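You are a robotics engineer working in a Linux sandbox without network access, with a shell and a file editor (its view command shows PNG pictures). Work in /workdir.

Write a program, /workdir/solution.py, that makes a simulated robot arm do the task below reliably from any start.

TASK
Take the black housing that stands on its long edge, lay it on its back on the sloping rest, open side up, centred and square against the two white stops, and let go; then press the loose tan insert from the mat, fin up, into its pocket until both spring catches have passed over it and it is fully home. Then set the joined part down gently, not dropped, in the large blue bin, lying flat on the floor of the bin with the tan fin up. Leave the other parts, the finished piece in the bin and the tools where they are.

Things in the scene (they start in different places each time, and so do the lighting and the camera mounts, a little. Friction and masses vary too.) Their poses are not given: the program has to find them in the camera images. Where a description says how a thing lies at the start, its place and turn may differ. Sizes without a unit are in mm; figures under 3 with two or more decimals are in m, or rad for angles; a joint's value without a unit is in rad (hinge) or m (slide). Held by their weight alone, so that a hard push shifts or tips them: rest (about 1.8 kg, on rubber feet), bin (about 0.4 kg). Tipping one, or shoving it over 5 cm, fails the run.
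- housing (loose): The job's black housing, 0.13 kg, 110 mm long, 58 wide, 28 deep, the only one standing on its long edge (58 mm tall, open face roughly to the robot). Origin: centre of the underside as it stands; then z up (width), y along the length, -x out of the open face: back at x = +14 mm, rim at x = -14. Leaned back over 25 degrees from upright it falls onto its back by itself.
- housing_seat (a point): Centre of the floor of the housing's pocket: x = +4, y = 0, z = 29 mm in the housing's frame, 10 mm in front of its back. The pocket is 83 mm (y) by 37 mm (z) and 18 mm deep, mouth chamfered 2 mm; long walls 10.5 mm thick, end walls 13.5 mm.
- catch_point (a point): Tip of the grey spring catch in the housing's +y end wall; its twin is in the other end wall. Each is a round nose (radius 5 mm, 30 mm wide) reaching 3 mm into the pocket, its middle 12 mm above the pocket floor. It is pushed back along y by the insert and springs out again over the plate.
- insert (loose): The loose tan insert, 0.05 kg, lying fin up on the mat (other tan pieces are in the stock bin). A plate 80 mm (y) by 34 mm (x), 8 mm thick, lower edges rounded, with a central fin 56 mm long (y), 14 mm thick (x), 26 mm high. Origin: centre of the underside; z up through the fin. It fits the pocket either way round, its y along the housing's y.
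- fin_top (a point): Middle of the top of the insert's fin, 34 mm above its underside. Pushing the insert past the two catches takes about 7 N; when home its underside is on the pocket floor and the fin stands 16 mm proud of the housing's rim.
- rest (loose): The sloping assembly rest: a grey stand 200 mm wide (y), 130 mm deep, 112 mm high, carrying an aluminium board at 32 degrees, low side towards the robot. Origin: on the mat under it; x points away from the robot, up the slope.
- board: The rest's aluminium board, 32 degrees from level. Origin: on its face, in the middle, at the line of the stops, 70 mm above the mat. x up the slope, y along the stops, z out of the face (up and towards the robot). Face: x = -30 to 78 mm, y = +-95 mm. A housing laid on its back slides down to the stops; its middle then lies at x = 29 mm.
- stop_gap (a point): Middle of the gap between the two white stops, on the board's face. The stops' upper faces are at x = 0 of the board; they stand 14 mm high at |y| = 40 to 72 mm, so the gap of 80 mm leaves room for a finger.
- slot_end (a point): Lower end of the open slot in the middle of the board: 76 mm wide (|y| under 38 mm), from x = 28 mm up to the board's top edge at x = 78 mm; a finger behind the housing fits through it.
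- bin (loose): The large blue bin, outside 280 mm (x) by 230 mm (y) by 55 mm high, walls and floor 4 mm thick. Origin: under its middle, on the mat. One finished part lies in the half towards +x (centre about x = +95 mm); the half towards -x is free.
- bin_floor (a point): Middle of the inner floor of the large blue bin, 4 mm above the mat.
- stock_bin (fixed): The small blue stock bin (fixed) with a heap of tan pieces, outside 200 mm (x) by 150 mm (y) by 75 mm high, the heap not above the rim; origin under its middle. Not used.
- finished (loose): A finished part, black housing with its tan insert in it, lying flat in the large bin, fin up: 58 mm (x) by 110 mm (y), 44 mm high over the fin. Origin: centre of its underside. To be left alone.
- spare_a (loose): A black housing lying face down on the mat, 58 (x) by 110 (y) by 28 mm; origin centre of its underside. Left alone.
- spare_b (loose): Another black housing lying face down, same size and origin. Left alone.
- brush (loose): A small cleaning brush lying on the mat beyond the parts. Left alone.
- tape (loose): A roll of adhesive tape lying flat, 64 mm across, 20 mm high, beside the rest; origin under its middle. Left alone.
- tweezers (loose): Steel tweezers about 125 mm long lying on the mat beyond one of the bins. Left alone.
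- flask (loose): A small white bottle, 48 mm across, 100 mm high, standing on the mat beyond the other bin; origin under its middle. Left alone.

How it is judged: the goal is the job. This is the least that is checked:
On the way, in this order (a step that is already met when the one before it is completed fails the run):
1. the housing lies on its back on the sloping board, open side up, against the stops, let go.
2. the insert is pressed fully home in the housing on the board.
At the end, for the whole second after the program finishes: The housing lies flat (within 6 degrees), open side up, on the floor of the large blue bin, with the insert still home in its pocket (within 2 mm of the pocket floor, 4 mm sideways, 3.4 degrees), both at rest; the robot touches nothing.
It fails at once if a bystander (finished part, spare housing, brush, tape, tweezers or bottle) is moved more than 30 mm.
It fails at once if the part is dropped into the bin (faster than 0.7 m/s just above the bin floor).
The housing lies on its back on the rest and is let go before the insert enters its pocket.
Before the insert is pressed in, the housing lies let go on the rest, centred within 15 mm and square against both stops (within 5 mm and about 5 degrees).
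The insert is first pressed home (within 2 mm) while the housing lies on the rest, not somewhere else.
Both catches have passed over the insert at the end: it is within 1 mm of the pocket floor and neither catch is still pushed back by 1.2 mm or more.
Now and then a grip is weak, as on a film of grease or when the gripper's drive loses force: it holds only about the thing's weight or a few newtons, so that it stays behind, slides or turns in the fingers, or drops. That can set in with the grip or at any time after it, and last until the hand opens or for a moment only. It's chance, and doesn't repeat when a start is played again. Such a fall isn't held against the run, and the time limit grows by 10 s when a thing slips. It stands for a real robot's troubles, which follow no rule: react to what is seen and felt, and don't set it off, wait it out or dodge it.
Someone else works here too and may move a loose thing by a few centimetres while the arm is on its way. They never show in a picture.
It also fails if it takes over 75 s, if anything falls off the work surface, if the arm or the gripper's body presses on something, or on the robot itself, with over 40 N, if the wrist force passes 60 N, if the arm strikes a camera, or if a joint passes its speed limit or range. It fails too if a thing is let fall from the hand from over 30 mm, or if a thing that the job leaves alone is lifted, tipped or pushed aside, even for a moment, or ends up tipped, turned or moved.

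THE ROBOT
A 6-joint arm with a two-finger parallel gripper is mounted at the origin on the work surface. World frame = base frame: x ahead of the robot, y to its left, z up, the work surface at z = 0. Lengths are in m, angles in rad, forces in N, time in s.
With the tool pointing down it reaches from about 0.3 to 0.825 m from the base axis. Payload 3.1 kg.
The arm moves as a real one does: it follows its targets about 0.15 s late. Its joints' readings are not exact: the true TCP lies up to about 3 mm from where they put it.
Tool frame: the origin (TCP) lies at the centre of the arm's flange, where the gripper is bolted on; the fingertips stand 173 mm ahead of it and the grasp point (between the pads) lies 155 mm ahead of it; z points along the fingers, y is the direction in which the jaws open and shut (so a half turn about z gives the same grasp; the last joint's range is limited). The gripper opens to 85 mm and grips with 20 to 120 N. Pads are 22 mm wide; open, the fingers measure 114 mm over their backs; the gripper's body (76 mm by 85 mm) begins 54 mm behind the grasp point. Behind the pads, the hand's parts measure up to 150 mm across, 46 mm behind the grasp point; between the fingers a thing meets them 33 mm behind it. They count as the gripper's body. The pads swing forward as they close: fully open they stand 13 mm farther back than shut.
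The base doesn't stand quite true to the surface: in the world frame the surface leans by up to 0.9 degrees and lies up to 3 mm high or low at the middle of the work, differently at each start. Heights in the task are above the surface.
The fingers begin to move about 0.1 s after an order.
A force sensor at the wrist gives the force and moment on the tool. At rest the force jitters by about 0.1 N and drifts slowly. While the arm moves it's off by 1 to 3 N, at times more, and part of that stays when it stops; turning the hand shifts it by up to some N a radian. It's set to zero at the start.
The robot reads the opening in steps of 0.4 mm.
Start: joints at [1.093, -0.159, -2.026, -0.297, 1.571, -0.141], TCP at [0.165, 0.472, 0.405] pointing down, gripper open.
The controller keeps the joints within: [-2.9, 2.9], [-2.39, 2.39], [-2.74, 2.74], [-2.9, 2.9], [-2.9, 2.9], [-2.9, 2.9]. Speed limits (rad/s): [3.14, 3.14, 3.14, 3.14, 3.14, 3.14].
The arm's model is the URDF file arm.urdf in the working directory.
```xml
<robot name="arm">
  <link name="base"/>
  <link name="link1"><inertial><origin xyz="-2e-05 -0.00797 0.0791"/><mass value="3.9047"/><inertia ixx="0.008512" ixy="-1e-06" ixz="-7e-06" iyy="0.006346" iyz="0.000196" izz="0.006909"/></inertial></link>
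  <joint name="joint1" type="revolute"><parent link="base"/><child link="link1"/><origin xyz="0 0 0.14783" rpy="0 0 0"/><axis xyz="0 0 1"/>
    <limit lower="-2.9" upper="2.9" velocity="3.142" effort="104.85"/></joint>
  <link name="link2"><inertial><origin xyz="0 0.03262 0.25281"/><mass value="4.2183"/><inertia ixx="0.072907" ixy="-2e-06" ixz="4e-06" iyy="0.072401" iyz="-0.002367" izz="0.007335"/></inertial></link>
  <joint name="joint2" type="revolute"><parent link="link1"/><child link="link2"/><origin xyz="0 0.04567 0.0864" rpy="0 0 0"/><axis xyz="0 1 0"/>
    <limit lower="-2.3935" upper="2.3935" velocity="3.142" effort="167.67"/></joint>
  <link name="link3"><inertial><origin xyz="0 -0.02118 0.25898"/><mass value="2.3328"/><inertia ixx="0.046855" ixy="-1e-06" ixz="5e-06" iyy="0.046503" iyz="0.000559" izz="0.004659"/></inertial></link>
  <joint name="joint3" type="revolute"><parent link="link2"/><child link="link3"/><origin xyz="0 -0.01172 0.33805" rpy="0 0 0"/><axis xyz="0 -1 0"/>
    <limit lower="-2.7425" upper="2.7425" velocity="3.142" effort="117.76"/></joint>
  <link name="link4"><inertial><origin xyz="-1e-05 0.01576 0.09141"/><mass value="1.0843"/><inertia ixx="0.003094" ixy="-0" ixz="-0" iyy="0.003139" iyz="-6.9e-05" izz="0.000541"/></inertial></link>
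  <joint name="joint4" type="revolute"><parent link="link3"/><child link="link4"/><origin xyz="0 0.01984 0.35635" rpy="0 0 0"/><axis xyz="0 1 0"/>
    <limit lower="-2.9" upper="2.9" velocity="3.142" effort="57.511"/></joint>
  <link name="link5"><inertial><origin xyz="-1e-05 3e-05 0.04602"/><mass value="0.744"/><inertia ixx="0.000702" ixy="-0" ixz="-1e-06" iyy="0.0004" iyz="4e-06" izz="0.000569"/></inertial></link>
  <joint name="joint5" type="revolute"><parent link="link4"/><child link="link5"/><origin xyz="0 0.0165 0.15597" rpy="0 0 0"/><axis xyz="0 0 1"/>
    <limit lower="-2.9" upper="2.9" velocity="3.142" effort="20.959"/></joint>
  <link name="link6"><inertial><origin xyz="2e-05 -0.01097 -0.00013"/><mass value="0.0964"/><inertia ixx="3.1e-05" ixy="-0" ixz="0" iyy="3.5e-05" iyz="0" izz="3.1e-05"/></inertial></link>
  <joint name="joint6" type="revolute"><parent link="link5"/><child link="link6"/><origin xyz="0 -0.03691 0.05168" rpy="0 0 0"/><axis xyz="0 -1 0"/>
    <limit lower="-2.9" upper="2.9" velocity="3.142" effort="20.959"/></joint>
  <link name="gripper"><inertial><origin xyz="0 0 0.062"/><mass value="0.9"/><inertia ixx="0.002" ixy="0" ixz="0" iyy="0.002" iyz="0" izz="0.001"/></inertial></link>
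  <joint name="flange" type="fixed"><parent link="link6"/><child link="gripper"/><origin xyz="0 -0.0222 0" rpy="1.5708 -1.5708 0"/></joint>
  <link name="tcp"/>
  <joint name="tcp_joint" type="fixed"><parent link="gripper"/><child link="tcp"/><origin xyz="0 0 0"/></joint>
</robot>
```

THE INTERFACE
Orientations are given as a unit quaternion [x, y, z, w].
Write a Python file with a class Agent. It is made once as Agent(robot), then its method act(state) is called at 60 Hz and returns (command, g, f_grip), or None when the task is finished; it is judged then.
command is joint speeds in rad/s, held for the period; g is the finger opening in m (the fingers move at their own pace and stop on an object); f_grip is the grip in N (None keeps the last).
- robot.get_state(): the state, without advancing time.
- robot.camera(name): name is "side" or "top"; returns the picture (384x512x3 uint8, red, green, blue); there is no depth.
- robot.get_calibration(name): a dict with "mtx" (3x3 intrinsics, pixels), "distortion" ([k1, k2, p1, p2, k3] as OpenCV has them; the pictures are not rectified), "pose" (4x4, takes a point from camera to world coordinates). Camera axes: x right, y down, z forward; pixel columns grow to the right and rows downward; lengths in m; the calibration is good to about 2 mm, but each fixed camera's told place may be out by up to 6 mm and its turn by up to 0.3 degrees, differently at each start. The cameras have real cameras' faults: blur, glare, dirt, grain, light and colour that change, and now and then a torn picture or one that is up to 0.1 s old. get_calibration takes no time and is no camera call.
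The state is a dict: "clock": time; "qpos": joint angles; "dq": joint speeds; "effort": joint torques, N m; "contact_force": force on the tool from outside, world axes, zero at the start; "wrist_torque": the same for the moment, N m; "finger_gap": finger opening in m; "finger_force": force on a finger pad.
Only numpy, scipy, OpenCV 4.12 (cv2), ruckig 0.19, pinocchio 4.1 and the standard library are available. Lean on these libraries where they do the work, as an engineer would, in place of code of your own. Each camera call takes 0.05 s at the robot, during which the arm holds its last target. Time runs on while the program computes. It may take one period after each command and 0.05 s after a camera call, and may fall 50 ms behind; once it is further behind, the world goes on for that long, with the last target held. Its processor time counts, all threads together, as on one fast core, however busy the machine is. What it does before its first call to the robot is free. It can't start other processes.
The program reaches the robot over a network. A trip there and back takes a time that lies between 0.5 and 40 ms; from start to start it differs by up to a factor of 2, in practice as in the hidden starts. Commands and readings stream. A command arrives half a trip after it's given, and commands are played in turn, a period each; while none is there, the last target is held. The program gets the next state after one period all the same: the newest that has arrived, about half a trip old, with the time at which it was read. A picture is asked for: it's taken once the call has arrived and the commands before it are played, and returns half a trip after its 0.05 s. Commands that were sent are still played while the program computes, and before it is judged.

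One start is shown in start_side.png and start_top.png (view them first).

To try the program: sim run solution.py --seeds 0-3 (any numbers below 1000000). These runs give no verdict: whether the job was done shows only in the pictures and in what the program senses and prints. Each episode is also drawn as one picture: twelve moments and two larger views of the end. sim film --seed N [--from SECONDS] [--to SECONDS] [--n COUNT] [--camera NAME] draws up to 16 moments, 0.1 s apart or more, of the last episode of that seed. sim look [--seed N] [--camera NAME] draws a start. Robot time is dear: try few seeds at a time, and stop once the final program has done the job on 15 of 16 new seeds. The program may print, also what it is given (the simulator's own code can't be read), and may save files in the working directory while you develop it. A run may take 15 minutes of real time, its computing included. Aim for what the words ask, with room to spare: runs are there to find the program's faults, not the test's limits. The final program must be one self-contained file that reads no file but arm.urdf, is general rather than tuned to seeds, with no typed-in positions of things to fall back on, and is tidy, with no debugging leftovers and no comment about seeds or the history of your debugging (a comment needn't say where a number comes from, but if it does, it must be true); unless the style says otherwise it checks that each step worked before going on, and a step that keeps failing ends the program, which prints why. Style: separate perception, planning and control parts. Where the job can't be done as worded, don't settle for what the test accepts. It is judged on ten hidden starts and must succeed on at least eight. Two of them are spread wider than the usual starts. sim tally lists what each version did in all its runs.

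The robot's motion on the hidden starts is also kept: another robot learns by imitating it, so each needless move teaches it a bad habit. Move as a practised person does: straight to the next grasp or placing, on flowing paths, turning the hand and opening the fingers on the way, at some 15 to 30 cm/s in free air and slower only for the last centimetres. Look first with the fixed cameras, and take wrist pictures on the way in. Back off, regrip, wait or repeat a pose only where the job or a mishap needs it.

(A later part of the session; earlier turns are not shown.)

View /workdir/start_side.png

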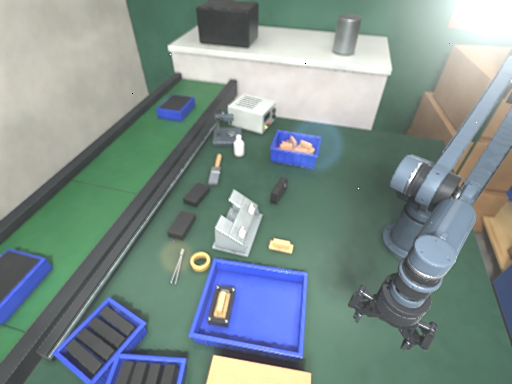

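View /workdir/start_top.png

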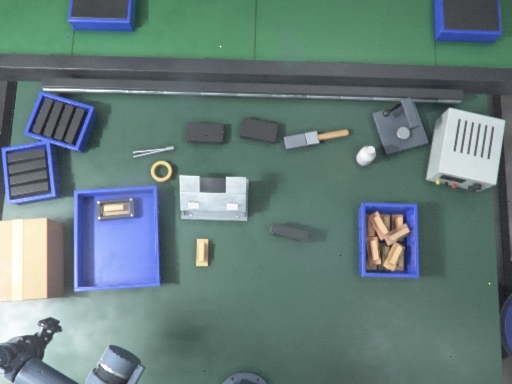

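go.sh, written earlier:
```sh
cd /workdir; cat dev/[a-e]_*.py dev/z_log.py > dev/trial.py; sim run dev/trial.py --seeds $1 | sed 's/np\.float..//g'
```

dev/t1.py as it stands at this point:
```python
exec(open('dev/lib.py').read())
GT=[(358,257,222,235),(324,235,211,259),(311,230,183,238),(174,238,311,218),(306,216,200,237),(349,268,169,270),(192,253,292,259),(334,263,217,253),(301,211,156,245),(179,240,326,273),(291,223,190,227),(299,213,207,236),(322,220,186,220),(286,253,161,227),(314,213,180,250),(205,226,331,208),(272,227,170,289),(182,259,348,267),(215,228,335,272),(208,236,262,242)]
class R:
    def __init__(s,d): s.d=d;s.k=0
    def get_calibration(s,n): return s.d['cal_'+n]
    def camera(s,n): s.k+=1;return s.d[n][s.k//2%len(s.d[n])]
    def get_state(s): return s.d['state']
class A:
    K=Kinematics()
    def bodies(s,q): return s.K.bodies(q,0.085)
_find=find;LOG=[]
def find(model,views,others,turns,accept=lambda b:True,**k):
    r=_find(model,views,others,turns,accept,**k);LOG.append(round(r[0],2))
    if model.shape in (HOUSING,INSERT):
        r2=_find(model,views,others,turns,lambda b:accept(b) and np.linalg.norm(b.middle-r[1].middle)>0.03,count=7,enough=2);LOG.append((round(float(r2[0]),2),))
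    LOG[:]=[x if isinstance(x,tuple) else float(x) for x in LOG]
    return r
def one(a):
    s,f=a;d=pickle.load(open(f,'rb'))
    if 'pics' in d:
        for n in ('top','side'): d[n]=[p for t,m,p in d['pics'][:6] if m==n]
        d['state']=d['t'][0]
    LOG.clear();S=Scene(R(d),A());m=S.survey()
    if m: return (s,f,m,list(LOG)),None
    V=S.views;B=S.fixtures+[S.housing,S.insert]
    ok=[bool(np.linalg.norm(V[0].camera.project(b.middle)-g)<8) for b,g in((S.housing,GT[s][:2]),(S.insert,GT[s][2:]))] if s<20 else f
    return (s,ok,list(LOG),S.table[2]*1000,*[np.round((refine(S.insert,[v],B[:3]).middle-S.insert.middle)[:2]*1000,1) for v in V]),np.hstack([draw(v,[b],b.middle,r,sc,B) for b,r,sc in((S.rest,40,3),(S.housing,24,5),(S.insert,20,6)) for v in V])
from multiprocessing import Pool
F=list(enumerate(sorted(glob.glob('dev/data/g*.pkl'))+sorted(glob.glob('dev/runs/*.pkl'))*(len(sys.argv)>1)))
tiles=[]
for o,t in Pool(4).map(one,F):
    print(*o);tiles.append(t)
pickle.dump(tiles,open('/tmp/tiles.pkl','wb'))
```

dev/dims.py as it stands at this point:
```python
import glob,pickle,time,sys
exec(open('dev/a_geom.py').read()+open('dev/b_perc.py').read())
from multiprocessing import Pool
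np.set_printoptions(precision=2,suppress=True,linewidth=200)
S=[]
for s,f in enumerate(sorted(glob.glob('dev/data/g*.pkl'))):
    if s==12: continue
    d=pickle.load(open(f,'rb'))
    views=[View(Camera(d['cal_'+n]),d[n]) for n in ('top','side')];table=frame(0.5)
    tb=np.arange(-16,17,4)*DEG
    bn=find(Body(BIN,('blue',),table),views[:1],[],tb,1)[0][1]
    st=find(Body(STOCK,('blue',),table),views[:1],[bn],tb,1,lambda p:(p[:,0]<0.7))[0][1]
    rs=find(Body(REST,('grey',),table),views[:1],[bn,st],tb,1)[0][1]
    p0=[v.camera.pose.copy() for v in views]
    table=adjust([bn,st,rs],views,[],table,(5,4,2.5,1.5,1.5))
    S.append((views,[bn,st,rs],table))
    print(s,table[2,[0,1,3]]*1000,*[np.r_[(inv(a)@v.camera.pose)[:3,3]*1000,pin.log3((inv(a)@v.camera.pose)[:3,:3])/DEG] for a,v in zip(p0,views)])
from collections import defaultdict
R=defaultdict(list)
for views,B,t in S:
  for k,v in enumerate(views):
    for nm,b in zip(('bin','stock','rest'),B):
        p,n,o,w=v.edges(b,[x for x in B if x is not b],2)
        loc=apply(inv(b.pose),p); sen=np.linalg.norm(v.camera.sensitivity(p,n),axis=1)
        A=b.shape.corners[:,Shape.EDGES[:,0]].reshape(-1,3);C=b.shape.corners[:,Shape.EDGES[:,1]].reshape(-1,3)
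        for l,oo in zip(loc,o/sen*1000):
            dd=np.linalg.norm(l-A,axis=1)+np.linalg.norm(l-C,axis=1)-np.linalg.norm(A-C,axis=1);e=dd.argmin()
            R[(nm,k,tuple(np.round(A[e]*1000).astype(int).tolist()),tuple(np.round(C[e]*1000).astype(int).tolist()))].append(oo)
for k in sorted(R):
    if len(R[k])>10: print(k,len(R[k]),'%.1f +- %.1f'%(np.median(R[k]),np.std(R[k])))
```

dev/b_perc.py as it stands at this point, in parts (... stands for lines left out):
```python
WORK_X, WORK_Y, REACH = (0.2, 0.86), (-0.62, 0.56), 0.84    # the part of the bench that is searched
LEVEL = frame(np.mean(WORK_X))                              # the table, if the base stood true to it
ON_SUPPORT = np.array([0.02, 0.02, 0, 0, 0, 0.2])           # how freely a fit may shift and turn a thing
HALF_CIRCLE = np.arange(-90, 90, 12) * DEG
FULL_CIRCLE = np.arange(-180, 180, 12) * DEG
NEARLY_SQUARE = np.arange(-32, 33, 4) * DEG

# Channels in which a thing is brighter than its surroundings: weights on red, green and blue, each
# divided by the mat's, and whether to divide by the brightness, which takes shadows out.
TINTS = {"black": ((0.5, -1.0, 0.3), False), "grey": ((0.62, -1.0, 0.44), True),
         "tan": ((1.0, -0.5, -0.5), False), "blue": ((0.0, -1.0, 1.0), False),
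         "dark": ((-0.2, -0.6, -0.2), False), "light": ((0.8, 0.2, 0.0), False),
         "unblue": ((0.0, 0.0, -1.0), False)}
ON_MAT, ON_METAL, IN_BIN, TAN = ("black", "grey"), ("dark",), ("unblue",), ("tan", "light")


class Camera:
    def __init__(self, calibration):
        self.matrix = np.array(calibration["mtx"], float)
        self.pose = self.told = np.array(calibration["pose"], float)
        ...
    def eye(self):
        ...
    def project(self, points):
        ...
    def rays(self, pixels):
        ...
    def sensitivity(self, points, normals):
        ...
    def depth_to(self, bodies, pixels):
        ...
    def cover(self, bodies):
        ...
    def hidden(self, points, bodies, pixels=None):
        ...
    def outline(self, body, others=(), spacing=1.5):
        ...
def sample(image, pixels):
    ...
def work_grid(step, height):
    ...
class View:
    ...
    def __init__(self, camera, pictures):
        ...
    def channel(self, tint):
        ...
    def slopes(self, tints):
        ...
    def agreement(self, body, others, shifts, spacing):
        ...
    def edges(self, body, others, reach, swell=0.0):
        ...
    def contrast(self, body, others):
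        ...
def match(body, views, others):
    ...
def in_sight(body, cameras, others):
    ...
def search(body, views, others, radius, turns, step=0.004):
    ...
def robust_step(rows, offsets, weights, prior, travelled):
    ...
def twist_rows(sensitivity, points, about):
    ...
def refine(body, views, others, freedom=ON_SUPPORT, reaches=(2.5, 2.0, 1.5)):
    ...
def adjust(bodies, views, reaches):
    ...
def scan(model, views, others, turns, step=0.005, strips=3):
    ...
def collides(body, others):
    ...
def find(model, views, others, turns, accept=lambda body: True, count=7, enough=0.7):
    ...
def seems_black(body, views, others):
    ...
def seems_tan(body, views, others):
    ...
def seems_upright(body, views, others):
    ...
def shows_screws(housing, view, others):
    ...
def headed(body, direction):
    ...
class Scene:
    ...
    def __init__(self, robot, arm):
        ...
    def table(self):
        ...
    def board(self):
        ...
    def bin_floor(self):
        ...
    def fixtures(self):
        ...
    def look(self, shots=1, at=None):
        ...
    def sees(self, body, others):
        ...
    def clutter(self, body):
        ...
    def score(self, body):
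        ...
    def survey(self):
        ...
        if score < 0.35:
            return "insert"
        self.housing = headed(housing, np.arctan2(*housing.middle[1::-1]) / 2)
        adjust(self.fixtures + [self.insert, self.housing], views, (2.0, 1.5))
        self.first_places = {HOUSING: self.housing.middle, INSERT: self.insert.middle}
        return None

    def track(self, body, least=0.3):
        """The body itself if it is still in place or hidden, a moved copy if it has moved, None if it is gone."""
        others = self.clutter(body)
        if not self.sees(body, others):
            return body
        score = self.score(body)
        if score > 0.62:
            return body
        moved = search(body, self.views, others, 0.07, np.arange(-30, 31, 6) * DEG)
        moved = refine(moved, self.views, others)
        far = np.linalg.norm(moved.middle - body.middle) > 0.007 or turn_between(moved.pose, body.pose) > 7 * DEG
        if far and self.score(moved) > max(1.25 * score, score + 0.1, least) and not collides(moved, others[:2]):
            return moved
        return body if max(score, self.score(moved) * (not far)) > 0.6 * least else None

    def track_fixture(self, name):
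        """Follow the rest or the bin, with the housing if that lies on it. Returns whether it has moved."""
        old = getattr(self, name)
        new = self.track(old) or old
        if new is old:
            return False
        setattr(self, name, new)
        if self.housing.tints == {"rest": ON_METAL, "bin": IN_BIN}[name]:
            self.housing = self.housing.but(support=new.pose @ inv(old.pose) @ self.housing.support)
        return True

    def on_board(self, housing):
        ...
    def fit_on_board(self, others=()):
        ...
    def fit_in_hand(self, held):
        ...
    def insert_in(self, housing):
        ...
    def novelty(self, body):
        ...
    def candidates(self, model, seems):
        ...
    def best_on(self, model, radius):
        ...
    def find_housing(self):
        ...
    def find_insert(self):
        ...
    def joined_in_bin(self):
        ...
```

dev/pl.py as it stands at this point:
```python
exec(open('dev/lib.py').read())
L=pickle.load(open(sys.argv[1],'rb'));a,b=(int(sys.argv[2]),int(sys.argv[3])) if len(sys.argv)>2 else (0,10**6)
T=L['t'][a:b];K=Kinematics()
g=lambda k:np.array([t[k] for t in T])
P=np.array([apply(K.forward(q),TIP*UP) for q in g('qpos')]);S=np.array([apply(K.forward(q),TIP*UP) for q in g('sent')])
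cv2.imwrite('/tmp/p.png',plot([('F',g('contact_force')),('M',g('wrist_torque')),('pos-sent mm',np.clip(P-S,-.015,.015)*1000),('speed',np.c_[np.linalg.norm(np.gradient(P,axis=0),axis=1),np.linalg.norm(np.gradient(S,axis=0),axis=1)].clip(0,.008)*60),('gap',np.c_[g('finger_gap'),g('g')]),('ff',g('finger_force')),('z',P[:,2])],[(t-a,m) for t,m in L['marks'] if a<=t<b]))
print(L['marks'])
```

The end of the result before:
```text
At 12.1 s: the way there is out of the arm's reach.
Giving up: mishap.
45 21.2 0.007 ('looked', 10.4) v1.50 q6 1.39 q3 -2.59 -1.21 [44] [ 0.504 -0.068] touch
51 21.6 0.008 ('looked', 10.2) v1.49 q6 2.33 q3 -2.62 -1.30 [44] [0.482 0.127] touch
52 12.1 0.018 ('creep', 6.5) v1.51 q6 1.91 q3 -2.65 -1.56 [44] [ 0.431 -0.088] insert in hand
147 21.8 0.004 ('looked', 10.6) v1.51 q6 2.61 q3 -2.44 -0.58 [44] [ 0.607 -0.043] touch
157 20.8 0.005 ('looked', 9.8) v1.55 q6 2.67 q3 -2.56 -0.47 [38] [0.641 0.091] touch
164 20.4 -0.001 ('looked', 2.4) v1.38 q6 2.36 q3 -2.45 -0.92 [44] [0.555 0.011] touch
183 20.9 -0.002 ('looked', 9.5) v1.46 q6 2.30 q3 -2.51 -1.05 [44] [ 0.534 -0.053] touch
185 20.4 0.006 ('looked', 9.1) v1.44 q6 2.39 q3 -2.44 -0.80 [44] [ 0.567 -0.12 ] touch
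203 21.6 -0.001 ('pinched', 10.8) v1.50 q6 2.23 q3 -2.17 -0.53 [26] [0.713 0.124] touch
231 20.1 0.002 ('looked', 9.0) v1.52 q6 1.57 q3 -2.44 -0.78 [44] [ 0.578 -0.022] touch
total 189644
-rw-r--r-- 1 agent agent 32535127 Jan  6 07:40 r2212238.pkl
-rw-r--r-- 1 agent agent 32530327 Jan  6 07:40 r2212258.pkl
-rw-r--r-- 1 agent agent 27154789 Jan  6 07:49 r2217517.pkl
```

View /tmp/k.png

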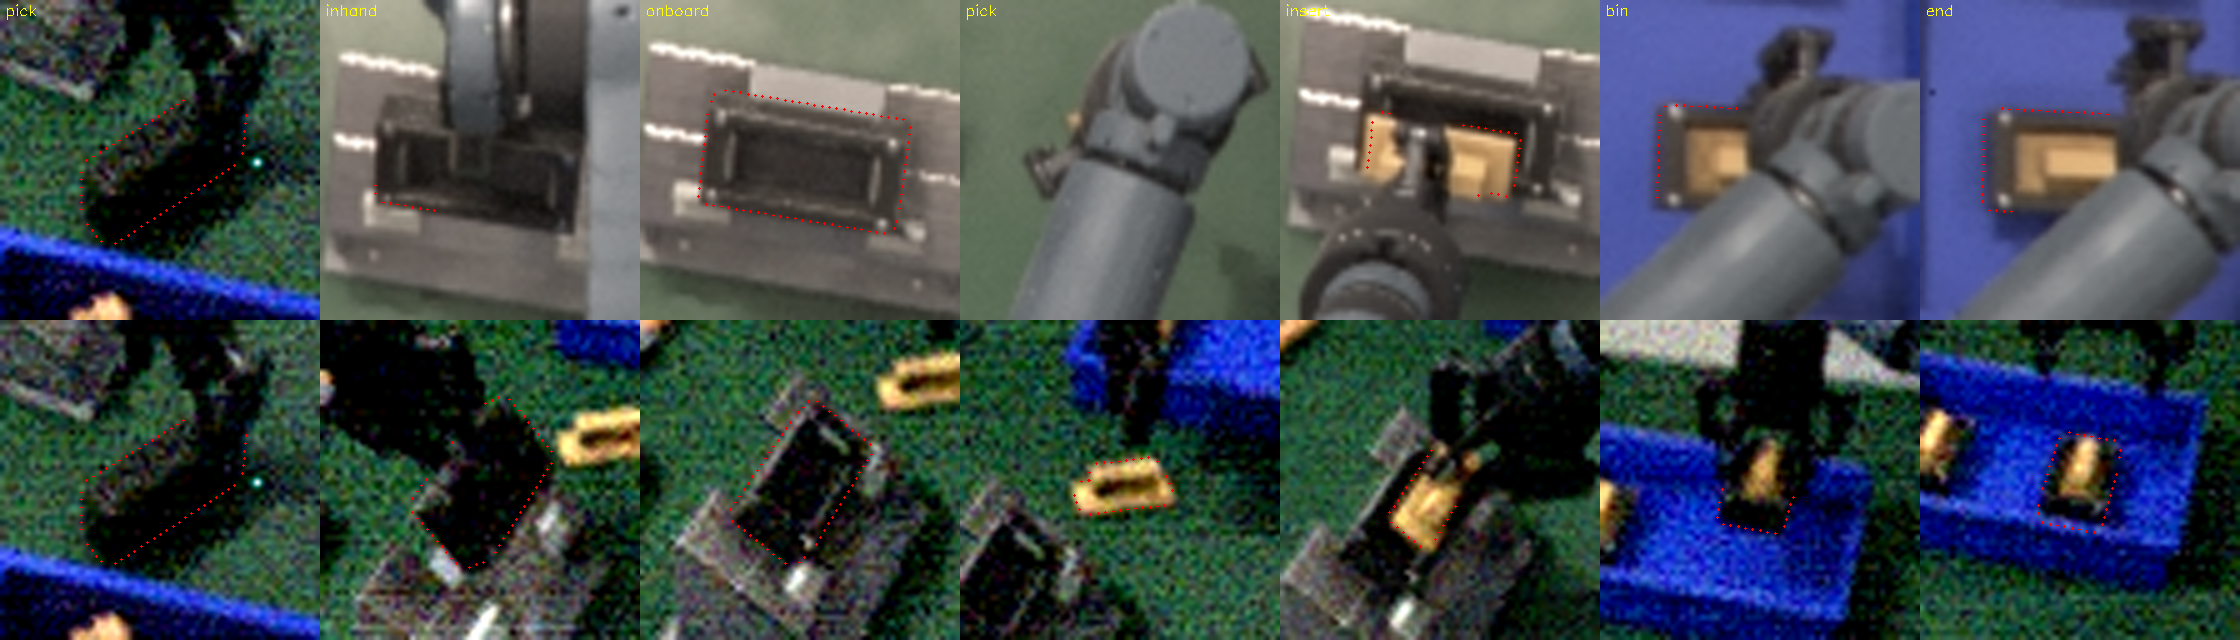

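```bash
cd /workdir; cat > dev/t4.py <<'E'
src=open('dev/t1.py').read()
exec(src[:src.index('_find=find')])
def load(f):
    d=pickle.load(open(f,'rb'))
    if 'pics' in d:
        for n in ('top','side'): d[n]=[p for t,m,p in d['pics'][:6] if m==n]
        d['state']=d['t'][0]
    return d
def one(f):
    d=load(f);S=Scene(R(d),A());S.survey();rng=np.random.default_rng(0);out=[]
    for body,pinch,TT in ((S.housing,ACROSS_DEPTH,[ON_MAT,('black',),('black','dark')]),(S.insert,ACROSS_FIN,[TAN])):
      for tints in TT:
        rng=np.random.default_rng(0);r=[]
        for k in range(6):
            a=rng.uniform(0,6.3);m=rng.uniform(.018,.045)*(k>1)
            prior=body.but(place=frame(m*np.cos(a),m*np.sin(a))@body.place@frame(yaw=rng.uniform(-.2,.2)*(k>1)),tints=tints)
            try: g,o=plan_pinch(A.K,prior,pinch,[S.rest],lambda p:abs(to_chart(p)[5]-1.5))
            except Failure: continue
            S.arm_bodies=A.K.bodies(A.K.solve(g@frame(z=-.05)),o)
            S.views=[View(S.cameras['side'],[d['side'][k%2]])]
            t=S.track(prior)
            r.append('L' if t is None else '%d'%min(99,np.linalg.norm(t.middle-body.middle)*1000))
        out.append('%.2f '%S.score(body.but(tints=tints))+' '.join('%2s'%x for x in r))
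    return f[-11:-4]+' | '+' | '.join(out)
from multiprocessing import Pool
if __name__=='__main__':
  for r in Pool(4).map(one,sorted(glob.glob('dev/data/g*.pkl'))+sorted(glob.glob('dev/runs/r2214*.pkl'))): print(r)
E
OMP_NUM_THREADS=1 python dev/t4.py
```

```text
2332739 | 0.55  0  0  3  4  2 41 | 0.56  0  0  3  4  2  4 | 0.48  0  0  3  4  2  4 | 0.74  0  0  0  0  0  0
6139310 | 0.48  0  0 11  1  1  0 | 0.67  0  0  1  0  1  1 | 0.64  0  0  1  0  1  1 | 0.75  0  0  1  1  1  1
4839932 | 0.71  0  0  1  1  0  0 | 0.74  0  0  0  0  0  0 | 0.67  0  0  1  0  0  0 | 0.70  0  0  0  0  0  1
8440977 | 0.55  0  0  3  2  3  2 | 0.57  0  0  3  2  3  2 | 0.53  0  0  3  2  3  2 | 0.56  0  0  0  0  0  0
4577208 | 0.31  0  0  3  0  2  1 | 0.34  0  0  3  0  2  1 | 0.35  0  0  3  0  2  1 | 0.52  0  0  0  0  0  1
4946411 | 0.53  0  0  1  L  1  0 | 0.51  0  0  1  L  1  0 | 0.39  0  0  1  0  1  0 | 0.71  0  0  0  0  1  2
8279407 | 0.53  0  0  1  1  1  1 | 0.55  0  0  1  1  1  1 | 0.43  0  0  2  1  2  1 | 0.63  0  0  2  2  2  2
0337192 | 0.52  0  0  2  0  2  0 | 0.57  0  0  2  0  2  0 | 0.47  0  0  2  0  2  0 | 0.65  0  0  2  3  3  3
3105818 | 0.51  0  0  1  0  1  0 | 0.55  0  0  1  0  1  0 | 0.47  0  0  1  0  1  0 | 0.74  0  0  0  0  0  0
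2324086 | 0.43  0  0  L  1 18  0 | 0.52  0  0  1  1 18  0 | 0.54  0  0  1  1  1  0 | 0.74  0  0  1  1  1  1
7955644 | 0.47  0  0  2  2  2  3 | 0.51  0  0  2  2  2  3 | 0.47  0  0  2  2  2  3 | 0.76  0  0  1  1  1  0
5013827 | 0.26  0  0  1  0  1 41 | 0.51  0  0  1  0  1  0 | 0.49  0  0  1  0  1  0 | 0.55  0  0  0  0  0  0
1688212 | 0.48  0  0  5  1  5 46 | 0.48  0  0  5  1  5 46 | 0.39  0  0  5  1  5 46 | 0.64  0  0  0  0  0  0
8179757 | 0.61  0  0  0  0  0  0 | 0.70  0  0  0  0  0  0 | 0.66  0  0  0  0  0  0 | 0.70  0  0  0  0  0 10
1795373 | 0.48  0  0  1  1  1  0 | 0.51  0  0  1  1  2  0 | 0.41  0  0  1  1  1 63 | 0.71  0  0  0  0  0  1
3958676 | 0.44  0  0  1  1  1  1 | 0.61  0  0  1  1  1  1 | 0.60  0  0  1  1  1  1 | 0.62  0  0  1  1  1  1
4140402 | 0.32  0  0  1  1 18  3 | 0.54  0  0  1  1  1  2 | 0.54  0  0  1  1  1  2 | 0.43  0  0  0  0  0  2
9622207 | 0.22  0  0  L  L  L  L | 0.29  0  0  6  2  6  L | 0.34  0  0  6  2  6  8 | 0.54  0  0  1  0  1  0
9811202 | 0.46  0  0  1  0  1  0 | 0.49  0  0  1  0  1  0 | 0.46  0  0  1  0  1  0 | 0.63  0  0  0  0  0  0
4632745 | 0.37  0  0  0  0  0 41 | 0.60  0  0  0  0  0  0 | 0.59  0  0  0  0  0  0 | 0.37  0  0  L  L  L 10
2214271 | 0.45  0  0  0  1  0  1 | 0.52  0  0  0  1  0  1 | 0.42  0  0  0  1  0  2 | 0.69  0  0  2  2  2  2
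2214278 | 0.54  0  0 35  0 14  9 | 0.58  0  0 14  0 14  9 | 0.45  0  0 14  0 14 10 | 0.70  0  0  0  0  0  0
2214279 | 0.18  L  0  L  L  L  L | 0.20  0  0  L  L  L  L | 0.22  0  0  L  L  L  L | 0.60  0  0  0  0  0  0
2214292 | 0.48  0  0  3  L  2  3 | 0.57  0  0  3  3  3  3 | 0.53  0  0  3  3  3  3 | 0.70  0  0  2  2  2  2
2214439 | 0.68  0  0  0  0  0  1 | 0.71  0  0  0  0  0  1 | 0.67  0  0  0  0  0  1 | 0.78  0  0  0  0  0  1
2214460 | 0.38  0  0  2  2  1  3 | 0.46  0  0  2  2  1  3 | 0.46  0  0  2  2  1  3 | 0.67  0  0  0  0  0  0
2214463 | 0.50  0  0  1  1  1  4 | 0.56  0  0  2  1  1 44 | 0.44  0  0 51  1  1 45 | 0.62  0  0  0  0  0  1
2214477 | 0.40 36 36  0 37 36 36 | 0.54  0  0  0  0  0  0 | 0.44  0  0  0  0  0  0 | 0.64  0  0  3  3  2  3
```

```bash
cd /workdir; python - <<'E'
s=open('dev/b_perc.py').read()
a=s.index('    def track(self');b=s.index('    def track_fixture')
s=s[:a]+'''    def track(self, body):
        """The body itself if it is still in place or hidden, a moved copy if it has moved, None if unclear."""
        others = self.clutter(body)
        if not self.sees(body, others) or self.score(body) > 0.65:
            return body
        stayed = max(self.score(body), self.score(refine(body, self.views, others, 0.15 * ON_SUPPORT, (1.5,))))
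        moved = refine(search(body, self.views, others, 0.068, np.arange(-24, 25, 6) * DEG), self.views, others)
        far = np.linalg.norm(moved.middle - body.middle) > 0.008 or turn_between(moved.pose, body.pose) > 8 * DEG
        if far and self.score(moved) > stayed + 0.07:
            return moved if self.score(moved) > 0.33 else None
        return body if stayed > 0.15 else None

'''+s[b:]
s=s.replace('("black", "grey"), ("dark",)','("black",), ("dark",)')
open('dev/b_perc.py','w').write(s)
s=open('dev/t4.py').read()
s=s.replace("[ON_MAT,('black',),('black','dark')]","[ON_MAT]").replace("range(6)","range(12)")
open('dev/t4.py','w').write(s)
E
OMP_NUM_THREADS=1 python dev/t4.py; OMP_NUM_THREADS=1 python dev/t1.py all | cut -c1-100
```

```text
2332739 | 0.56  0  0  3  4  2  4  3  4  3  5  3  5 | 0.74  0  0  0  0  0  0  0  0  0  0  0  0
6139310 | 0.65  0  0  1  0  1  1  1  0  1  0  1  1 | 0.75  0  0  1  1  1  1  1  1  1  1  1  1
4839932 | 0.76  0  0  0  1  0  0  1  0  1  0  1  1 | 0.78  0  0  0  0  1  1  1  1  0  0  0  0
8440977 | 0.62  0  0  3  2  3  2  2  2  3  2  3  2 | 0.57  0  0  0  0  0  0  1  0  0  0  0  0
4577208 | 0.34  0  0  3  0  2  1  1  2  2  0  1  0 | 0.54  0  0  0  0  0  1  0  0  0  0  0  0
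4946411 | 0.53  0  0  1  L  1  0  1  L  1  L  1  0 | 0.75  0  0  0  0  1  2  1  2  1  1  1  1
8279407 | 0.61  0  0  1  1  1  1  0  0  2  1  2  1 | 0.64  0  0  2  2  2  2  2  2  2  2  2  2
0337192 | 0.57  0  0  2  0  2  0  2  0  2  0  2  0 | 0.67  0  0  2  3  3  3  3  3  3  3  3  3
3105818 | 0.55  0  0  1  0  1  0  1  0  1  0  1  0 | 0.76  0  0  0  0  0  0  0  0  0  0  0  0
2324086 | 0.60  0  0  1  1  1  0  0  1  1  1  1 31 | 0.77  0  0  1  1  1  1  1  1  1  1  1  1
7955644 | 0.55  0  0  2  2  2  3  2  2  3  2  2  2 | 0.80  0  0  1  1  1  0  0  1  1  1  1  1
5013827 | 0.52  0  0  1  0  1  0  1  0  0  0  1  0 | 0.55  0  0  0  0  0  0  0  0  0  0  0  0
1688212 | 0.48  0  0  5  1  5 46  5 42  5  1 28  1 | 0.64  0  0  0  0  0  0  1  0  0  0  0  0
8179757 | 0.72  0  0  0  0  0  0  0  0  0  0  0  0 | 0.74  0  0  0  0  0  L  1  1  0  0  0  0
1795373 | 0.51  0  0  1  0  1  1  1  1  1  1  1  1 | 0.76  0  0  0  0  0  1  0  0  0  0  0  0
3958676 | 0.63  0  0  1  1  1  1  0  1  0  1  1  1 | 0.65  0  0  1  1  1  1  4  1  1  1  1  1
4140402 | 0.56  0  0  1  1  1  3  4  1  1  2  1  2 | 0.37  0  0  0  0  0  2  0  0  0  0  0  0
9622207 | 0.34  0  0  L  2 18  L  L  L  L  2  6  3 | 0.54  0  0  1  0  1  0  1  0  1  0  1  0
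9811202 | 0.49  0  0  1  0  1  0  1  0  1  0  1  0 | 0.65  0  0  0  0  0  0  0  0  0  0  0  0
4632745 | 0.58  0  0  0  0  0  0  0  1  0  0  0  0 | 0.34  0  0  L  L  L 10 10 10  L 36  L  L
2214271 | 0.52  0  0  0  1  0  1  0  1  0  1  0  1 | 0.71  0  0  2  2  2  2  2  2  2  2  2  2
2214278 | 0.66  0  0 14  0 18 11 11 10 14  0 35  0 | 0.71  0  0  0  0  0  0  0  0  0  0  0  0
2214279 | 0.22  0  0 37  L  L  L  L  L  L  L  L  L | 0.62  0  0  0  0  0  0  0  0  0  0  0  0
2214292 | 0.60  0  0  3  3  3  3  3  3  3  3  3  2 | 0.71  0  0  2  2  2  2  2  2  2  2  2  2
2214439 | 0.72  0  0  0  0  0  1  1  0  0  0  0  1 | 0.80  0  0  0  0  0  1  0  0  0  0  0  0
2214460 | 0.50  0  0  2  2  2  3  1  3  2  2  2  2 | 0.67  0  0  0  0  0  0  0  0  0  0  0  0
2214463 | 0.58  0  0  2  1  1 45  1  1  4  1  1  1 | 0.73  0  0  0  0  0  1  2  0  0  0  0  0
2214477 | 0.63  0  0  0  0  0  0  0  0  0  0  0  0 | 0.65  0  0  3  3  2  3  3  2  3  3  3  2
0 [True, True] [0.93, 0.92, 0.81, 0.61, (0.0,), 0.83, (0.65,)] [ -8.59    9.655 999.916   1.436] [-0
1 [True, True] [0.93, 0.92, 0.76, 0.71, (0.45,), 0.85, (0.67,)] [ -1.918  12.621 999.919   0.607] [ 
2 [True, True] [0.83, 0.8, 0.73, 0.63, (0.44,), 0.77, (0.42,)] [  2.395  10.437 999.943   1.017] [-0
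3 [True, True] [0.94, 0.91, 0.81, 0.59, (0.34,), 0.79, (0.66,)] [  5.293  -0.127 999.986  -0.084] [-
4 [True, True] [0.94, 0.92, 0.64, 0.6, (0.39,), 0.75, (0.59,)] [ -6.109   0.048 999.981   0.391] [ 0
5 [True, True] [0.92, 0.87, 0.75, 0.57, (0.38,), 0.82, (0.57,)] [ 11.15    0.106 999.938   0.491] [ 
6 [True, True] [0.92, 0.89, 0.76, 0.68, (0.4,), 0.81, (0.62,)] [ -1.3     6.716 999.977   1.63 ] [0.
7 [True, True] [0.94, 0.93, 0.8, 0.69, (0.37,), 0.79, (0.61,)] [  5.905   3.605 999.976   0.768] [-0
8 [True, True] [0.81, 0.71, 0.71, 0.45, (0.36,), 0.78, (0.55,)] [ -2.983  -1.03  999.995   1.548] [-
9 [True, True] [0.67, 0.74, 0.7, 0.47, (0.27,), 0.73, (0.53,)] [ -7.626   0.03  999.971  -0.394] [0.
10 [True, True] [0.91, 0.91, 0.77, 0.64, (0.4,), 0.82, (0.51,)] [ -7.852  10.513 999.914   1.069] [-
11 [True, True] [0.91, 0.86, 0.64, 0.61, (0.0,), 0.74, (0.46,)] [  6.837  -6.247 999.957   1.823] [ 
12 [True, True] [0.86, 0.84, 0.56, 0.41, (0.29,), 0.75, (0.0,)] [  8.909  10.032 999.91    1.847] [-
13 [True, True] [0.8, 0.73, 0.68, 0.56, (0.3,), 0.71, (0.57,)] [ -1.009   3.935 999.992   0.806] [ 0
14 [True, True] [0.91, 0.89, 0.64, 0.52, (0.4,), 0.84, (0.46,)] [  9.666  -0.876 999.953   1.568] [ 
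15 [True, True] [0.91, 0.89, 0.54, 0.66, (0.44,), 0.75, (0.45,)] [  4.844   8.614 999.951   0.403] [
16 [True, True] [0.82, 0.76, 0.61, 0.54, (0.27,), 0.59, (0.49,)] [  6.46    0.626 999.979   1.379] [
17 [True, True] [0.94, 0.93, 0.79, 0.58, (0.38,), 0.78, (0.57,)] [  4.11    2.015 999.99    2.931] [
18 [True, True] [0.92, 0.9, 0.76, 0.61, (0.47,), 0.79, (0.64,)] [ 13.417   4.64  999.899   1.482] [0
19 [True, True] [0.93, 0.92, 0.67, 0.62, (0.45,), 0.63, (0.59,)] [ 12.853  17.831 999.758   1.88 ] [
20 dev/runs/r2206314.pkl [0.95, 0.93, 0.8, 0.7, (0.44,), 0.79, (0.62,)] [  5.976   3.383 999.976   0
21 dev/runs/r2212000.pkl [0.94, 0.92, 0.66, 0.61, (0.37,), 0.77, (0.6,)] [ -5.526  -0.23  999.985   
22 dev/runs/r2212027.pkl [0.94, 0.92, 0.82, 0.62, (0.0,), 0.84, (0.65,)] [ -8.581   9.819 999.915   
23 dev/runs/r2212238.pkl [0.93, 0.89, 0.76, 0.61, (0.0,), 0.83, (0.58,)] [ 10.739   0.275 999.942   
24 dev/runs/r2212258.pkl [0.85, 0.82, 0.75, 0.65, (0.22,), 0.79, (0.49,)] [  2.366  10.651 999.94   
25 dev/runs/r2214271.pkl [0.94, 0.91, 0.72, 0.66, (0.51,), 0.83, (0.42,)] [  8.544  -5.384 999.949  
26 dev/runs/r2214278.pkl [0.93, 0.9, 0.76, 0.64, (0.51,), 0.79, (0.68,)] [  1.239   0.613 999.999   
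27 dev/runs/r2214279.pkl [0.94, 0.89, 0.65, 0.51, (0.42,), 0.82, (0.65,)] [ -3.992  -0.042 999.992  
28 dev/runs/r2214292.pkl [0.93, 0.91, 0.75, 0.6, (0.33,), 0.83, (0.6,)] [ 17.573  -2.774 999.842   0
29 dev/runs/r2214439.pkl [0.93, 0.94, 0.75, 0.79, (0.39,), 0.85, (0.66,)] [  9.161   9.496 999.913  
30 dev/runs/r2214460.pkl [0.95, 0.93, 0.74, 0.68, (0.41,), 0.83, (0.34,)] [  6.889   6.858 999.953  
31 dev/runs/r2214463.pkl [0.88, 0.85, 0.63, 0.47, (0.0,), 0.8, (0.47,)] [ -9.847 -13.009 999.867   0
32 dev/runs/r2214477.pkl [0.95, 0.93, 0.76, 0.68, (0.0,), 0.79, (0.61,)] [-16.616   4.158 999.853   
33 dev/runs/r2217517.pkl [0.94, 0.89, 0.65, 0.51, (0.42,), 0.82, (0.65,)] [ -3.992  -0.042 999.992
```

```bash
cd /workdir; python - <<'E'
s=open('dev/t4.py').read()
s=s.replace("            r.append('L'","            if t is not None and (np.linalg.norm(t.middle-body.middle)>0.008 or (k==0)): print('BAD' if k else 'ok ',f[-11:-4],body.tints,'moved' if t is not prior else 'stayed','err %.0f now %.2f ref %.2f true %.2f'%(np.linalg.norm(t.middle-body.middle)*1000,S.score(t),match(body,S.first_views[1:],S.fixtures),S.score(body)),'vis %.2f'%in_sight(t,[S.cameras['side']],S.clutter(t)))\n            r.append('L'")
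open('dev/t5.py','w').write(s)
E
OMP_NUM_THREADS=1 python dev/t5.py | grep BAD; python - <<'E'
exec(open('dev/lib.py').read())
for f in sorted(glob.glob('dev/runs/*.pkl')):
    L=pickle.load(open(f,'rb'))
    for k in L['keep']:
        if k['name']=='pick':
            V=views_of(L,k)[-1];b=body(k['held']);b.tints=ON_MAT if b.tints!=TAN else TAN;O=[body(x) for x in k['B']]
            F=View(V.camera,[p for t,n,p in L['pics'][:6] if n=='side']);O2=O+[body(x) for x in k['arm']]
            print(f[-11:],b.tints,'now %.2f ref %.2f same-occl %.2f'%(match(b,[V],O2),match(b,[F],O),match(b,[F],O2)))
E
```

```text
BAD 1688212 ('black',) moved err 46 now 0.42 ref 0.48 true 0.48 vis 0.96
BAD 1688212 ('black',) moved err 42 now 0.42 ref 0.48 true 0.48 vis 0.96
BAD 1688212 ('black',) stayed err 29 now 0.25 ref 0.48 true 0.37 vis 0.58
BAD 2214278 ('black',) moved err 14 now 0.64 ref 0.66 true 0.65 vis 0.76
BAD 2214278 ('black',) stayed err 19 now 0.43 ref 0.66 true 0.66 vis 0.82
BAD 2214278 ('black',) moved err 12 now 0.58 ref 0.66 true 0.58 vis 0.44
BAD 2214278 ('black',) moved err 12 now 0.61 ref 0.66 true 0.61 vis 0.59
BAD 2214278 ('black',) moved err 10 now 0.61 ref 0.66 true 0.60 vis 0.53
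BAD 2214278 ('black',) moved err 15 now 0.63 ref 0.66 true 0.64 vis 0.76
BAD 2214278 ('black',) moved err 35 now 0.57 ref 0.66 true 0.66 vis 0.76
BAD 2214279 ('black',) stayed err 38 now 0.14 ref 0.30 true 0.21 vis 0.84
BAD 4632745 ('tan', 'light') moved err 10 now 0.37 ref 0.35 true 0.37 vis 0.84
BAD 4632745 ('tan', 'light') moved err 11 now 0.37 ref 0.35 true 0.37 vis 0.84
BAD 4632745 ('tan', 'light') moved err 10 now 0.36 ref 0.35 true 0.37 vis 0.84
BAD 4632745 ('tan', 'light') stayed err 37 now 0.20 ref 0.35 true 0.34 vis 0.84
BAD 2214463 ('black',) moved err 45 now 0.51 ref 0.58 true 0.56 vis 1.00
BAD 2324086 ('black',) moved err 32 now 0.41 ref 0.62 true 0.60 vis 0.81
BAD 9622207 ('black',) stayed err 19 now 0.22 ref 0.38 true 0.31 vis 0.79
2212000.pkl ('black',) now 0.27 ref 0.42 same-occl 0.40
2212000.pkl ('tan', 'light') now 0.52 ref 0.62 same-occl 0.60
2212027.pkl ('black',) now 0.46 ref 0.58 same-occl 0.58
2212027.pkl ('tan', 'light') now 0.74 ref 0.74 same-occl 0.74
2212238.pkl ('black',) now 0.02 ref 0.59 same-occl 0.59
2212238.pkl ('black',) now 0.52 ref 0.12 same-occl 0.11
2212238.pkl ('tan', 'light') now 0.72 ref 0.77 same-occl 0.76
2212258.pkl ('black',) now 0.25 ref 0.76 same-occl 0.75
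2212258.pkl ('black',) now 0.71 ref 0.19 same-occl 0.20
2212258.pkl ('tan', 'light') now 0.70 ref 0.78 same-occl 0.76
2217517.pkl ('black',) now 0.17 ref 0.30 same-occl 0.27
2217517.pkl ('tan', 'light') now 0.61 ref 0.68 same-occl 0.68
```

```bash
cd /workdir; python - <<'E'
s=open('dev/b_perc.py').read()
s=s.replace("self.score(body) > 0.65:","self.score(body) > 0.58:")
s=s.replace('''        moved = refine(search(body, self.views, others, 0.068, np.arange(-24, 25, 6) * DEG), self.views, others)
''','''        quarters = [body.but(place=frame(x, y) @ body.place) for x in (-0.032, 0.032) for y in (-0.032, 0.032)]
        found = [search(start, self.views, others, 0.036, np.arange(-21, 22, 7) * DEG) for start in quarters]
        found = sorted(found, key=self.score)[-2:]
        moved = max((refine(b, self.views, others, reaches=(2.5, 1.5)) for b in found), key=self.score)
''')
open('dev/b_perc.py','w').write(s)
E
OMP_NUM_THREADS=1 python dev/t5.py | grep -E "BAD|L "; bash dev/go.sh 20,22-26 | cut -c1-170
```

```text
BAD 2214279 ('black',) stayed err 38 now 0.14 ref 0.30 true 0.21 vis 0.84
BAD 4632745 ('tan', 'light') moved err 11 now 0.36 ref 0.35 true 0.34 vis 1.00
BAD 4632745 ('tan', 'light') moved err 11 now 0.36 ref 0.35 true 0.34 vis 1.00
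BAD 4632745 ('tan', 'light') moved err 10 now 0.39 ref 0.35 true 0.37 vis 0.84
BAD 4632745 ('tan', 'light') moved err 10 now 0.38 ref 0.35 true 0.37 vis 0.84
BAD 4632745 ('tan', 'light') moved err 10 now 0.38 ref 0.35 true 0.37 vis 0.79
BAD 4632745 ('tan', 'light') moved err 11 now 0.36 ref 0.35 true 0.34 vis 1.00
BAD 4632745 ('tan', 'light') moved err 12 now 0.35 ref 0.35 true 0.34 vis 1.00
BAD 4632745 ('tan', 'light') moved err 11 now 0.36 ref 0.35 true 0.34 vis 1.00
BAD 4632745 ('tan', 'light') moved err 11 now 0.35 ref 0.35 true 0.34 vis 1.00
BAD 2324086 ('black',) stayed err 29 now 0.26 ref 0.62 true 0.52 vis 0.47
BAD 9622207 ('black',) stayed err 19 now 0.22 ref 0.38 true 0.31 vis 0.79
BAD 1688212 ('black',) stayed err 29 now 0.25 ref 0.48 true 0.37 vis 0.58
BAD 8179757 ('tan', 'light') moved err 16 now 0.66 ref 0.74 true 0.65 vis 0.41
BAD 8179757 ('tan', 'light') moved err 15 now 0.68 ref 0.74 true 0.70 vis 0.55
BAD 2214278 ('black',) moved err 13 now 0.58 ref 0.66 true 0.58 vis 0.44
BAD 2214278 ('black',) moved err 15 now 0.63 ref 0.66 true 0.61 vis 0.56
BAD 2214278 ('black',) moved err 11 now 0.62 ref 0.66 true 0.60 vis 0.53
BAD 2214463 ('black',) moved err 8 now 0.54 ref 0.58 true 0.56 vis 0.92
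BAD 2214477 ('black',) moved err 37 now 0.62 ref 0.63 true 0.60 vis 0.68
BAD 2214477 ('black',) moved err 37 now 0.63 ref 0.63 true 0.62 vis 0.74
BAD 2214477 ('black',) moved err 38 now 0.57 ref 0.63 true 0.54 vis 0.41
BAD 2214477 ('black',) moved err 37 now 0.63 ref 0.63 true 0.58 vis 0.56
BAD 2214477 ('black',) moved err 36 now 0.61 ref 0.63 true 0.56 vis 0.53
BAD 2214477 ('black',) moved err 37 now 0.62 ref 0.63 true 0.61 vis 0.79
9622207 | 0.34  0  0  L  3 18  L  L  L  L  0  6  4 | 0.54  0  0  1  0  1  0  1  0  1  0  1  0
4632745 | 0.58  0  0  0  0  1  0  0  1  0  1  0  0 | 0.34  0  0  L 10 11 10 10 10 11 11 10 10
2214279 | 0.22  0  0 37  L  L  L  L  L  L  L  L  L | 0.62  0  0  0  0  0  0  0  0  0  0  0  0
seed 20: ran (25.5 s, 1.3 s of it while the program computed)
  peaks (forces smoothed over 0.04 s; joint_speed as a share of its limit): {'wrist_N': 18.18, 'joint_speed': 0.49}; upsets: ['housing was moved 26 mm at 2.2 s']
  printed:
    1.21 to housing
    3.21 looked 1 0.27 [-0.0202  0.0194 -0.0004]
    3.92 looked 2 0.54 [0. 0. 0.]
    5.18 pinched 0.026424 [ 0.7652 -0.7334  1.0552]
    7.47 housing in hand False [ 1.8401 -0.1545 -2.8907 -0.4057  0.1535 14.0426]
    7.47 lean 43
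    8.19 creep
    8.76 touch [-0.1722 -0.1081  3.3246]
    9.47 to insert
    11.26 on board [29.     -3.8213] 0.63
    11.26 looked 2 0.70 [0. 0. 0.]
    12.45 pinched 0.012110999999999999 [ 0.1764 -0.0563  0.5905]
    14.33 insert in hand [-0.6576 -0.0807  1.4462  0.0582  0.9083 -1.4414] [29.     -3.8381]
    16.90 pressed -8.188370644494302e-05 [-13.3563  -5.9385   0.    ] [ 1.4431 -2.0209 -0.082 ]
    18.70 pinched 0.056518 [-0.5451 -0.5991  0.7422]
    22.09 creep
    22.94 touch [ 0.1658  0.1847 -3.0354]
    dev/runs/r2223232.pkl
seed 22: ran (23.22 s, 0.57 s of it while the program computed)
  peaks (forces smoothed over 0.04 s; joint_speed as a share of its limit): {'wrist_N': 21.77, 'joint_speed': 0.47}
  printed:
    0.70 to housing
    2.70 looked 2 0.60 [0. 0. 0.]
    3.84 pinched 0.026424 [ 0.545  -0.4809  0.7723]
    5.88 housing in hand False [ 3.1999  4.5678  1.2069 -0.3244  0.8695 23.8763]
    5.88 lean 44
    6.60 creep
    7.33 touch [ 0.0372  0.0397 -0.8678]
    8.05 to insert
    9.73 on board [29.      0.0603] 0.56
    9.73 looked 2 0.71 [0. 0. 0.]
    10.89 pinched 0.011744 [ 0.1715 -0.0439  0.538 ]
    12.93 insert in hand [ 2.3655 -0.6972 -2.8033 -0.3091 -0.2426  7.6876] [29.      0.0003]
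    15.62 pressed -0.0010196622122093909 [-13.0918   1.4673   0.    ] [ 1.3358 -1.3979 -1.0204]
    17.41 pinched 0.056518 [-0.4739 -0.2504  0.3115]
    20.08 creep
    20.65 touch [ 0.1299 -0.136   3.8302]
    dev/runs/r2223182.pkl
seed 23: ran (31.06 s, 1.48 s of it while the program computed)
  peaks (forces smoothed over 0.04 s; joint_speed as a share of its limit): {'wrist_N': 19.04, 'joint_speed': 0.48}; upsets: ['housing was moved 27 mm at 3.1 s']
  printed:
    0.94 to housing
    4.09 looked 1 -0.07 [0.0221 0.0168 0.0001]
    4.67 looked 1 0.45 [0. 0. 0.]
    5.90 pinched 0.026791 [0.5234 0.1606 0.7048]
    7.72 housing in hand False [ -0.7578   4.8918  -3.2108   0.0876   1.8369 -10.4239]
    7.72 lean 43
    8.45 creep
    9.10 touch [-0.2707  0.1014  1.5418]
    9.83 to insert
    11.68 on board [29.     -0.4015] 0.55
    11.68 looked 2 0.69 [0. 0. 0.]
    12.85 pinched 0.012110999999999999 [0.1294 0.4964 0.5858]
    At 13.6 s: the part slipped out of the fingers.
    15.08 stock None ('dark',) [ 0.6017 -0.0833  0.0988] False [0.4353 0.071  0.0163] False False False
    15.08 to insert
    17.26 on board [29.     -0.4302] 0.55
    17.26 looked 2 0.68 [0. 0. 0.]
    18.48 pinched 0.012110999999999999 [ 0.1311 -0.4116  0.2668]
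    20.28 insert in hand [-4.193  -4.317   2.8967  0.0624  0.7677 15.0957] [29.    -0.418]
    22.81 pressed 0.003707610251849551 [ -8.9563 -15.0504   0.    ] [2.2948 0.9371 3.709 ]
    24.59 pinched 0.056518 [-0.2733 -0.3953  0.3592]
    27.74 creep
    28.44 touch [ 1.4793 -1.2191  1.1877]
    dev/runs/r2223713.pkl
seed 24: ran (25.83 s, 1.11 s of it while the program computed)
  peaks (forces smoothed over 0.04 s; joint_speed as a share of its limit): {'wrist_N': 17.01, 'joint_speed': 0.47}; upsets: ['housing was moved 35 mm at 3.3 s']
  printed:
    1.19 to housing
    4.22 looked 1 -0.00 [-0.0309 -0.0139 -0.0004]
    4.88 looked 1 0.67 [0. 0. 0.]
    6.10 pinched 0.026424 [ 0.0514 -0.2381  0.6968]
    8.22 housing in hand False [  0.0843   3.559    1.9566   0.2441  -0.7326 -13.2799]
    8.22 lean 37
    9.00 creep
    9.62 touch [-0.1757  0.012   0.6641]
    10.33 to insert
    12.20 on board [29.     -0.2014] 0.55
    12.20 looked 2 0.77 [0. 0. 0.]
    13.34 pinched 0.011744 [0.2525 0.0891 0.8001]
    15.28 insert in hand [-0.019  -0.322   2.7255  0.0623  1.3436 24.3351] [29.      0.0385]
    18.07 pressed 0.00021141137553643618 [ -1.6812 -19.303    0.    ] [ 2.2828 -0.9515  0.2166]
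    19.81 pinched 0.056518 [-0.1318  0.0217  0.324 ]
    22.63 creep
    23.27 touch [0.243  0.1361 2.4553]
    dev/runs/r2223295.pkl
seed 25: ran (25.27 s, 0.88 s of it while the program computed)
  peaks (forces smoothed over 0.04 s; joint_speed as a share of its limit): {'wrist_N': 21.33, 'joint_speed': 0.46}
  printed:
    0.80 to housing
    4.17 looked 1 0.55 [0. 0. 0.]
    5.25 pinched 0.026424 [ 0.0442 -0.6196  0.8446]
    7.18 housing in hand False [ 2.5458  6.0787  1.7737 -0.0265  0.0916 -2.9492]
    7.18 lean 45
    7.93 creep
    8.60 touch [ 0.1966 -0.078   0.9751]
    9.32 to insert
    11.32 on board [29.      2.7797] 0.46
    11.32 looked 2 0.71 [0. 0. 0.]
    12.53 pinched 0.012110999999999999 [ 0.2194 -0.0822  0.4556]
    15.08 insert in hand [ 3.3509 -7.1925  1.5316  0.2302  1.6063 21.3337] [29.      2.9014]
    17.64 pressed 0.004256320177922104 [  3.9842 -12.0862  -0.    ] [ 1.772  -0.0172  4.2574]
    19.44 pinched 0.056518 [-0.2627  0.1407  0.9587]
    22.20 creep
    22.65 touch [0.0446 0.0035 5.971 ]
    dev/runs/r2223980.pkl
seed 26: ran (22.73 s, 0.75 s of it while the program computed)
  peaks (forces smoothed over 0.04 s; joint_speed as a share of its limit): {'wrist_N': 18.21, 'joint_speed': 0.47}
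  printed:
    0.98 to housing
    2.83 looked 1 0.60 [0. 0. 0.]
    3.94 pinched 0.026056999999999997 [ 0.6052 -1.001   0.6749]
    5.89 housing in hand False [ 5.6815  5.6595 -2.3665  0.6423 -3.0155 12.7055]
    5.89 lean 45
    6.60 creep
    7.23 touch [-0.1732 -0.0632  1.4844]
    7.97 to insert
    9.58 on board [29.      0.4139] 0.67
    9.58 looked 2 0.73 [0. 0. 0.]
    10.75 pinched 0.011744 [ 0.3503 -0.1269  0.8255]
    12.53 insert in hand [ 0.4829  0.9685  0.4951 -0.1899  0.4064 -8.1306] [29.      0.3715]
    15.12 pressed 0.0015152214975762942 [-12.2541   7.2557   0.    ] [ 0.32   -0.4216  1.5147]
    16.97 pinched 0.056518 [-0.6136 -0.3778  0.296 ]
    19.59 creep
    20.19 touch [ 0.1504 -0.1649  3.1192]
    dev/runs/r2224012.pkl
seed 20 drawn, picture: /workdir/pics/film_41_20.png
seed 22 drawn, picture: /workdir/pics/film_41_22.png
seed 23 drawn, picture: /workdir/pics/film_41_23.png
seed 24 drawn, picture: /workdir/pics/film_41_24.png
seed 25 drawn, picture: /workdir/pics/film_41_25.png
seed 26 drawn, picture: /workdir/pics/film_41_26.png
6 run
```

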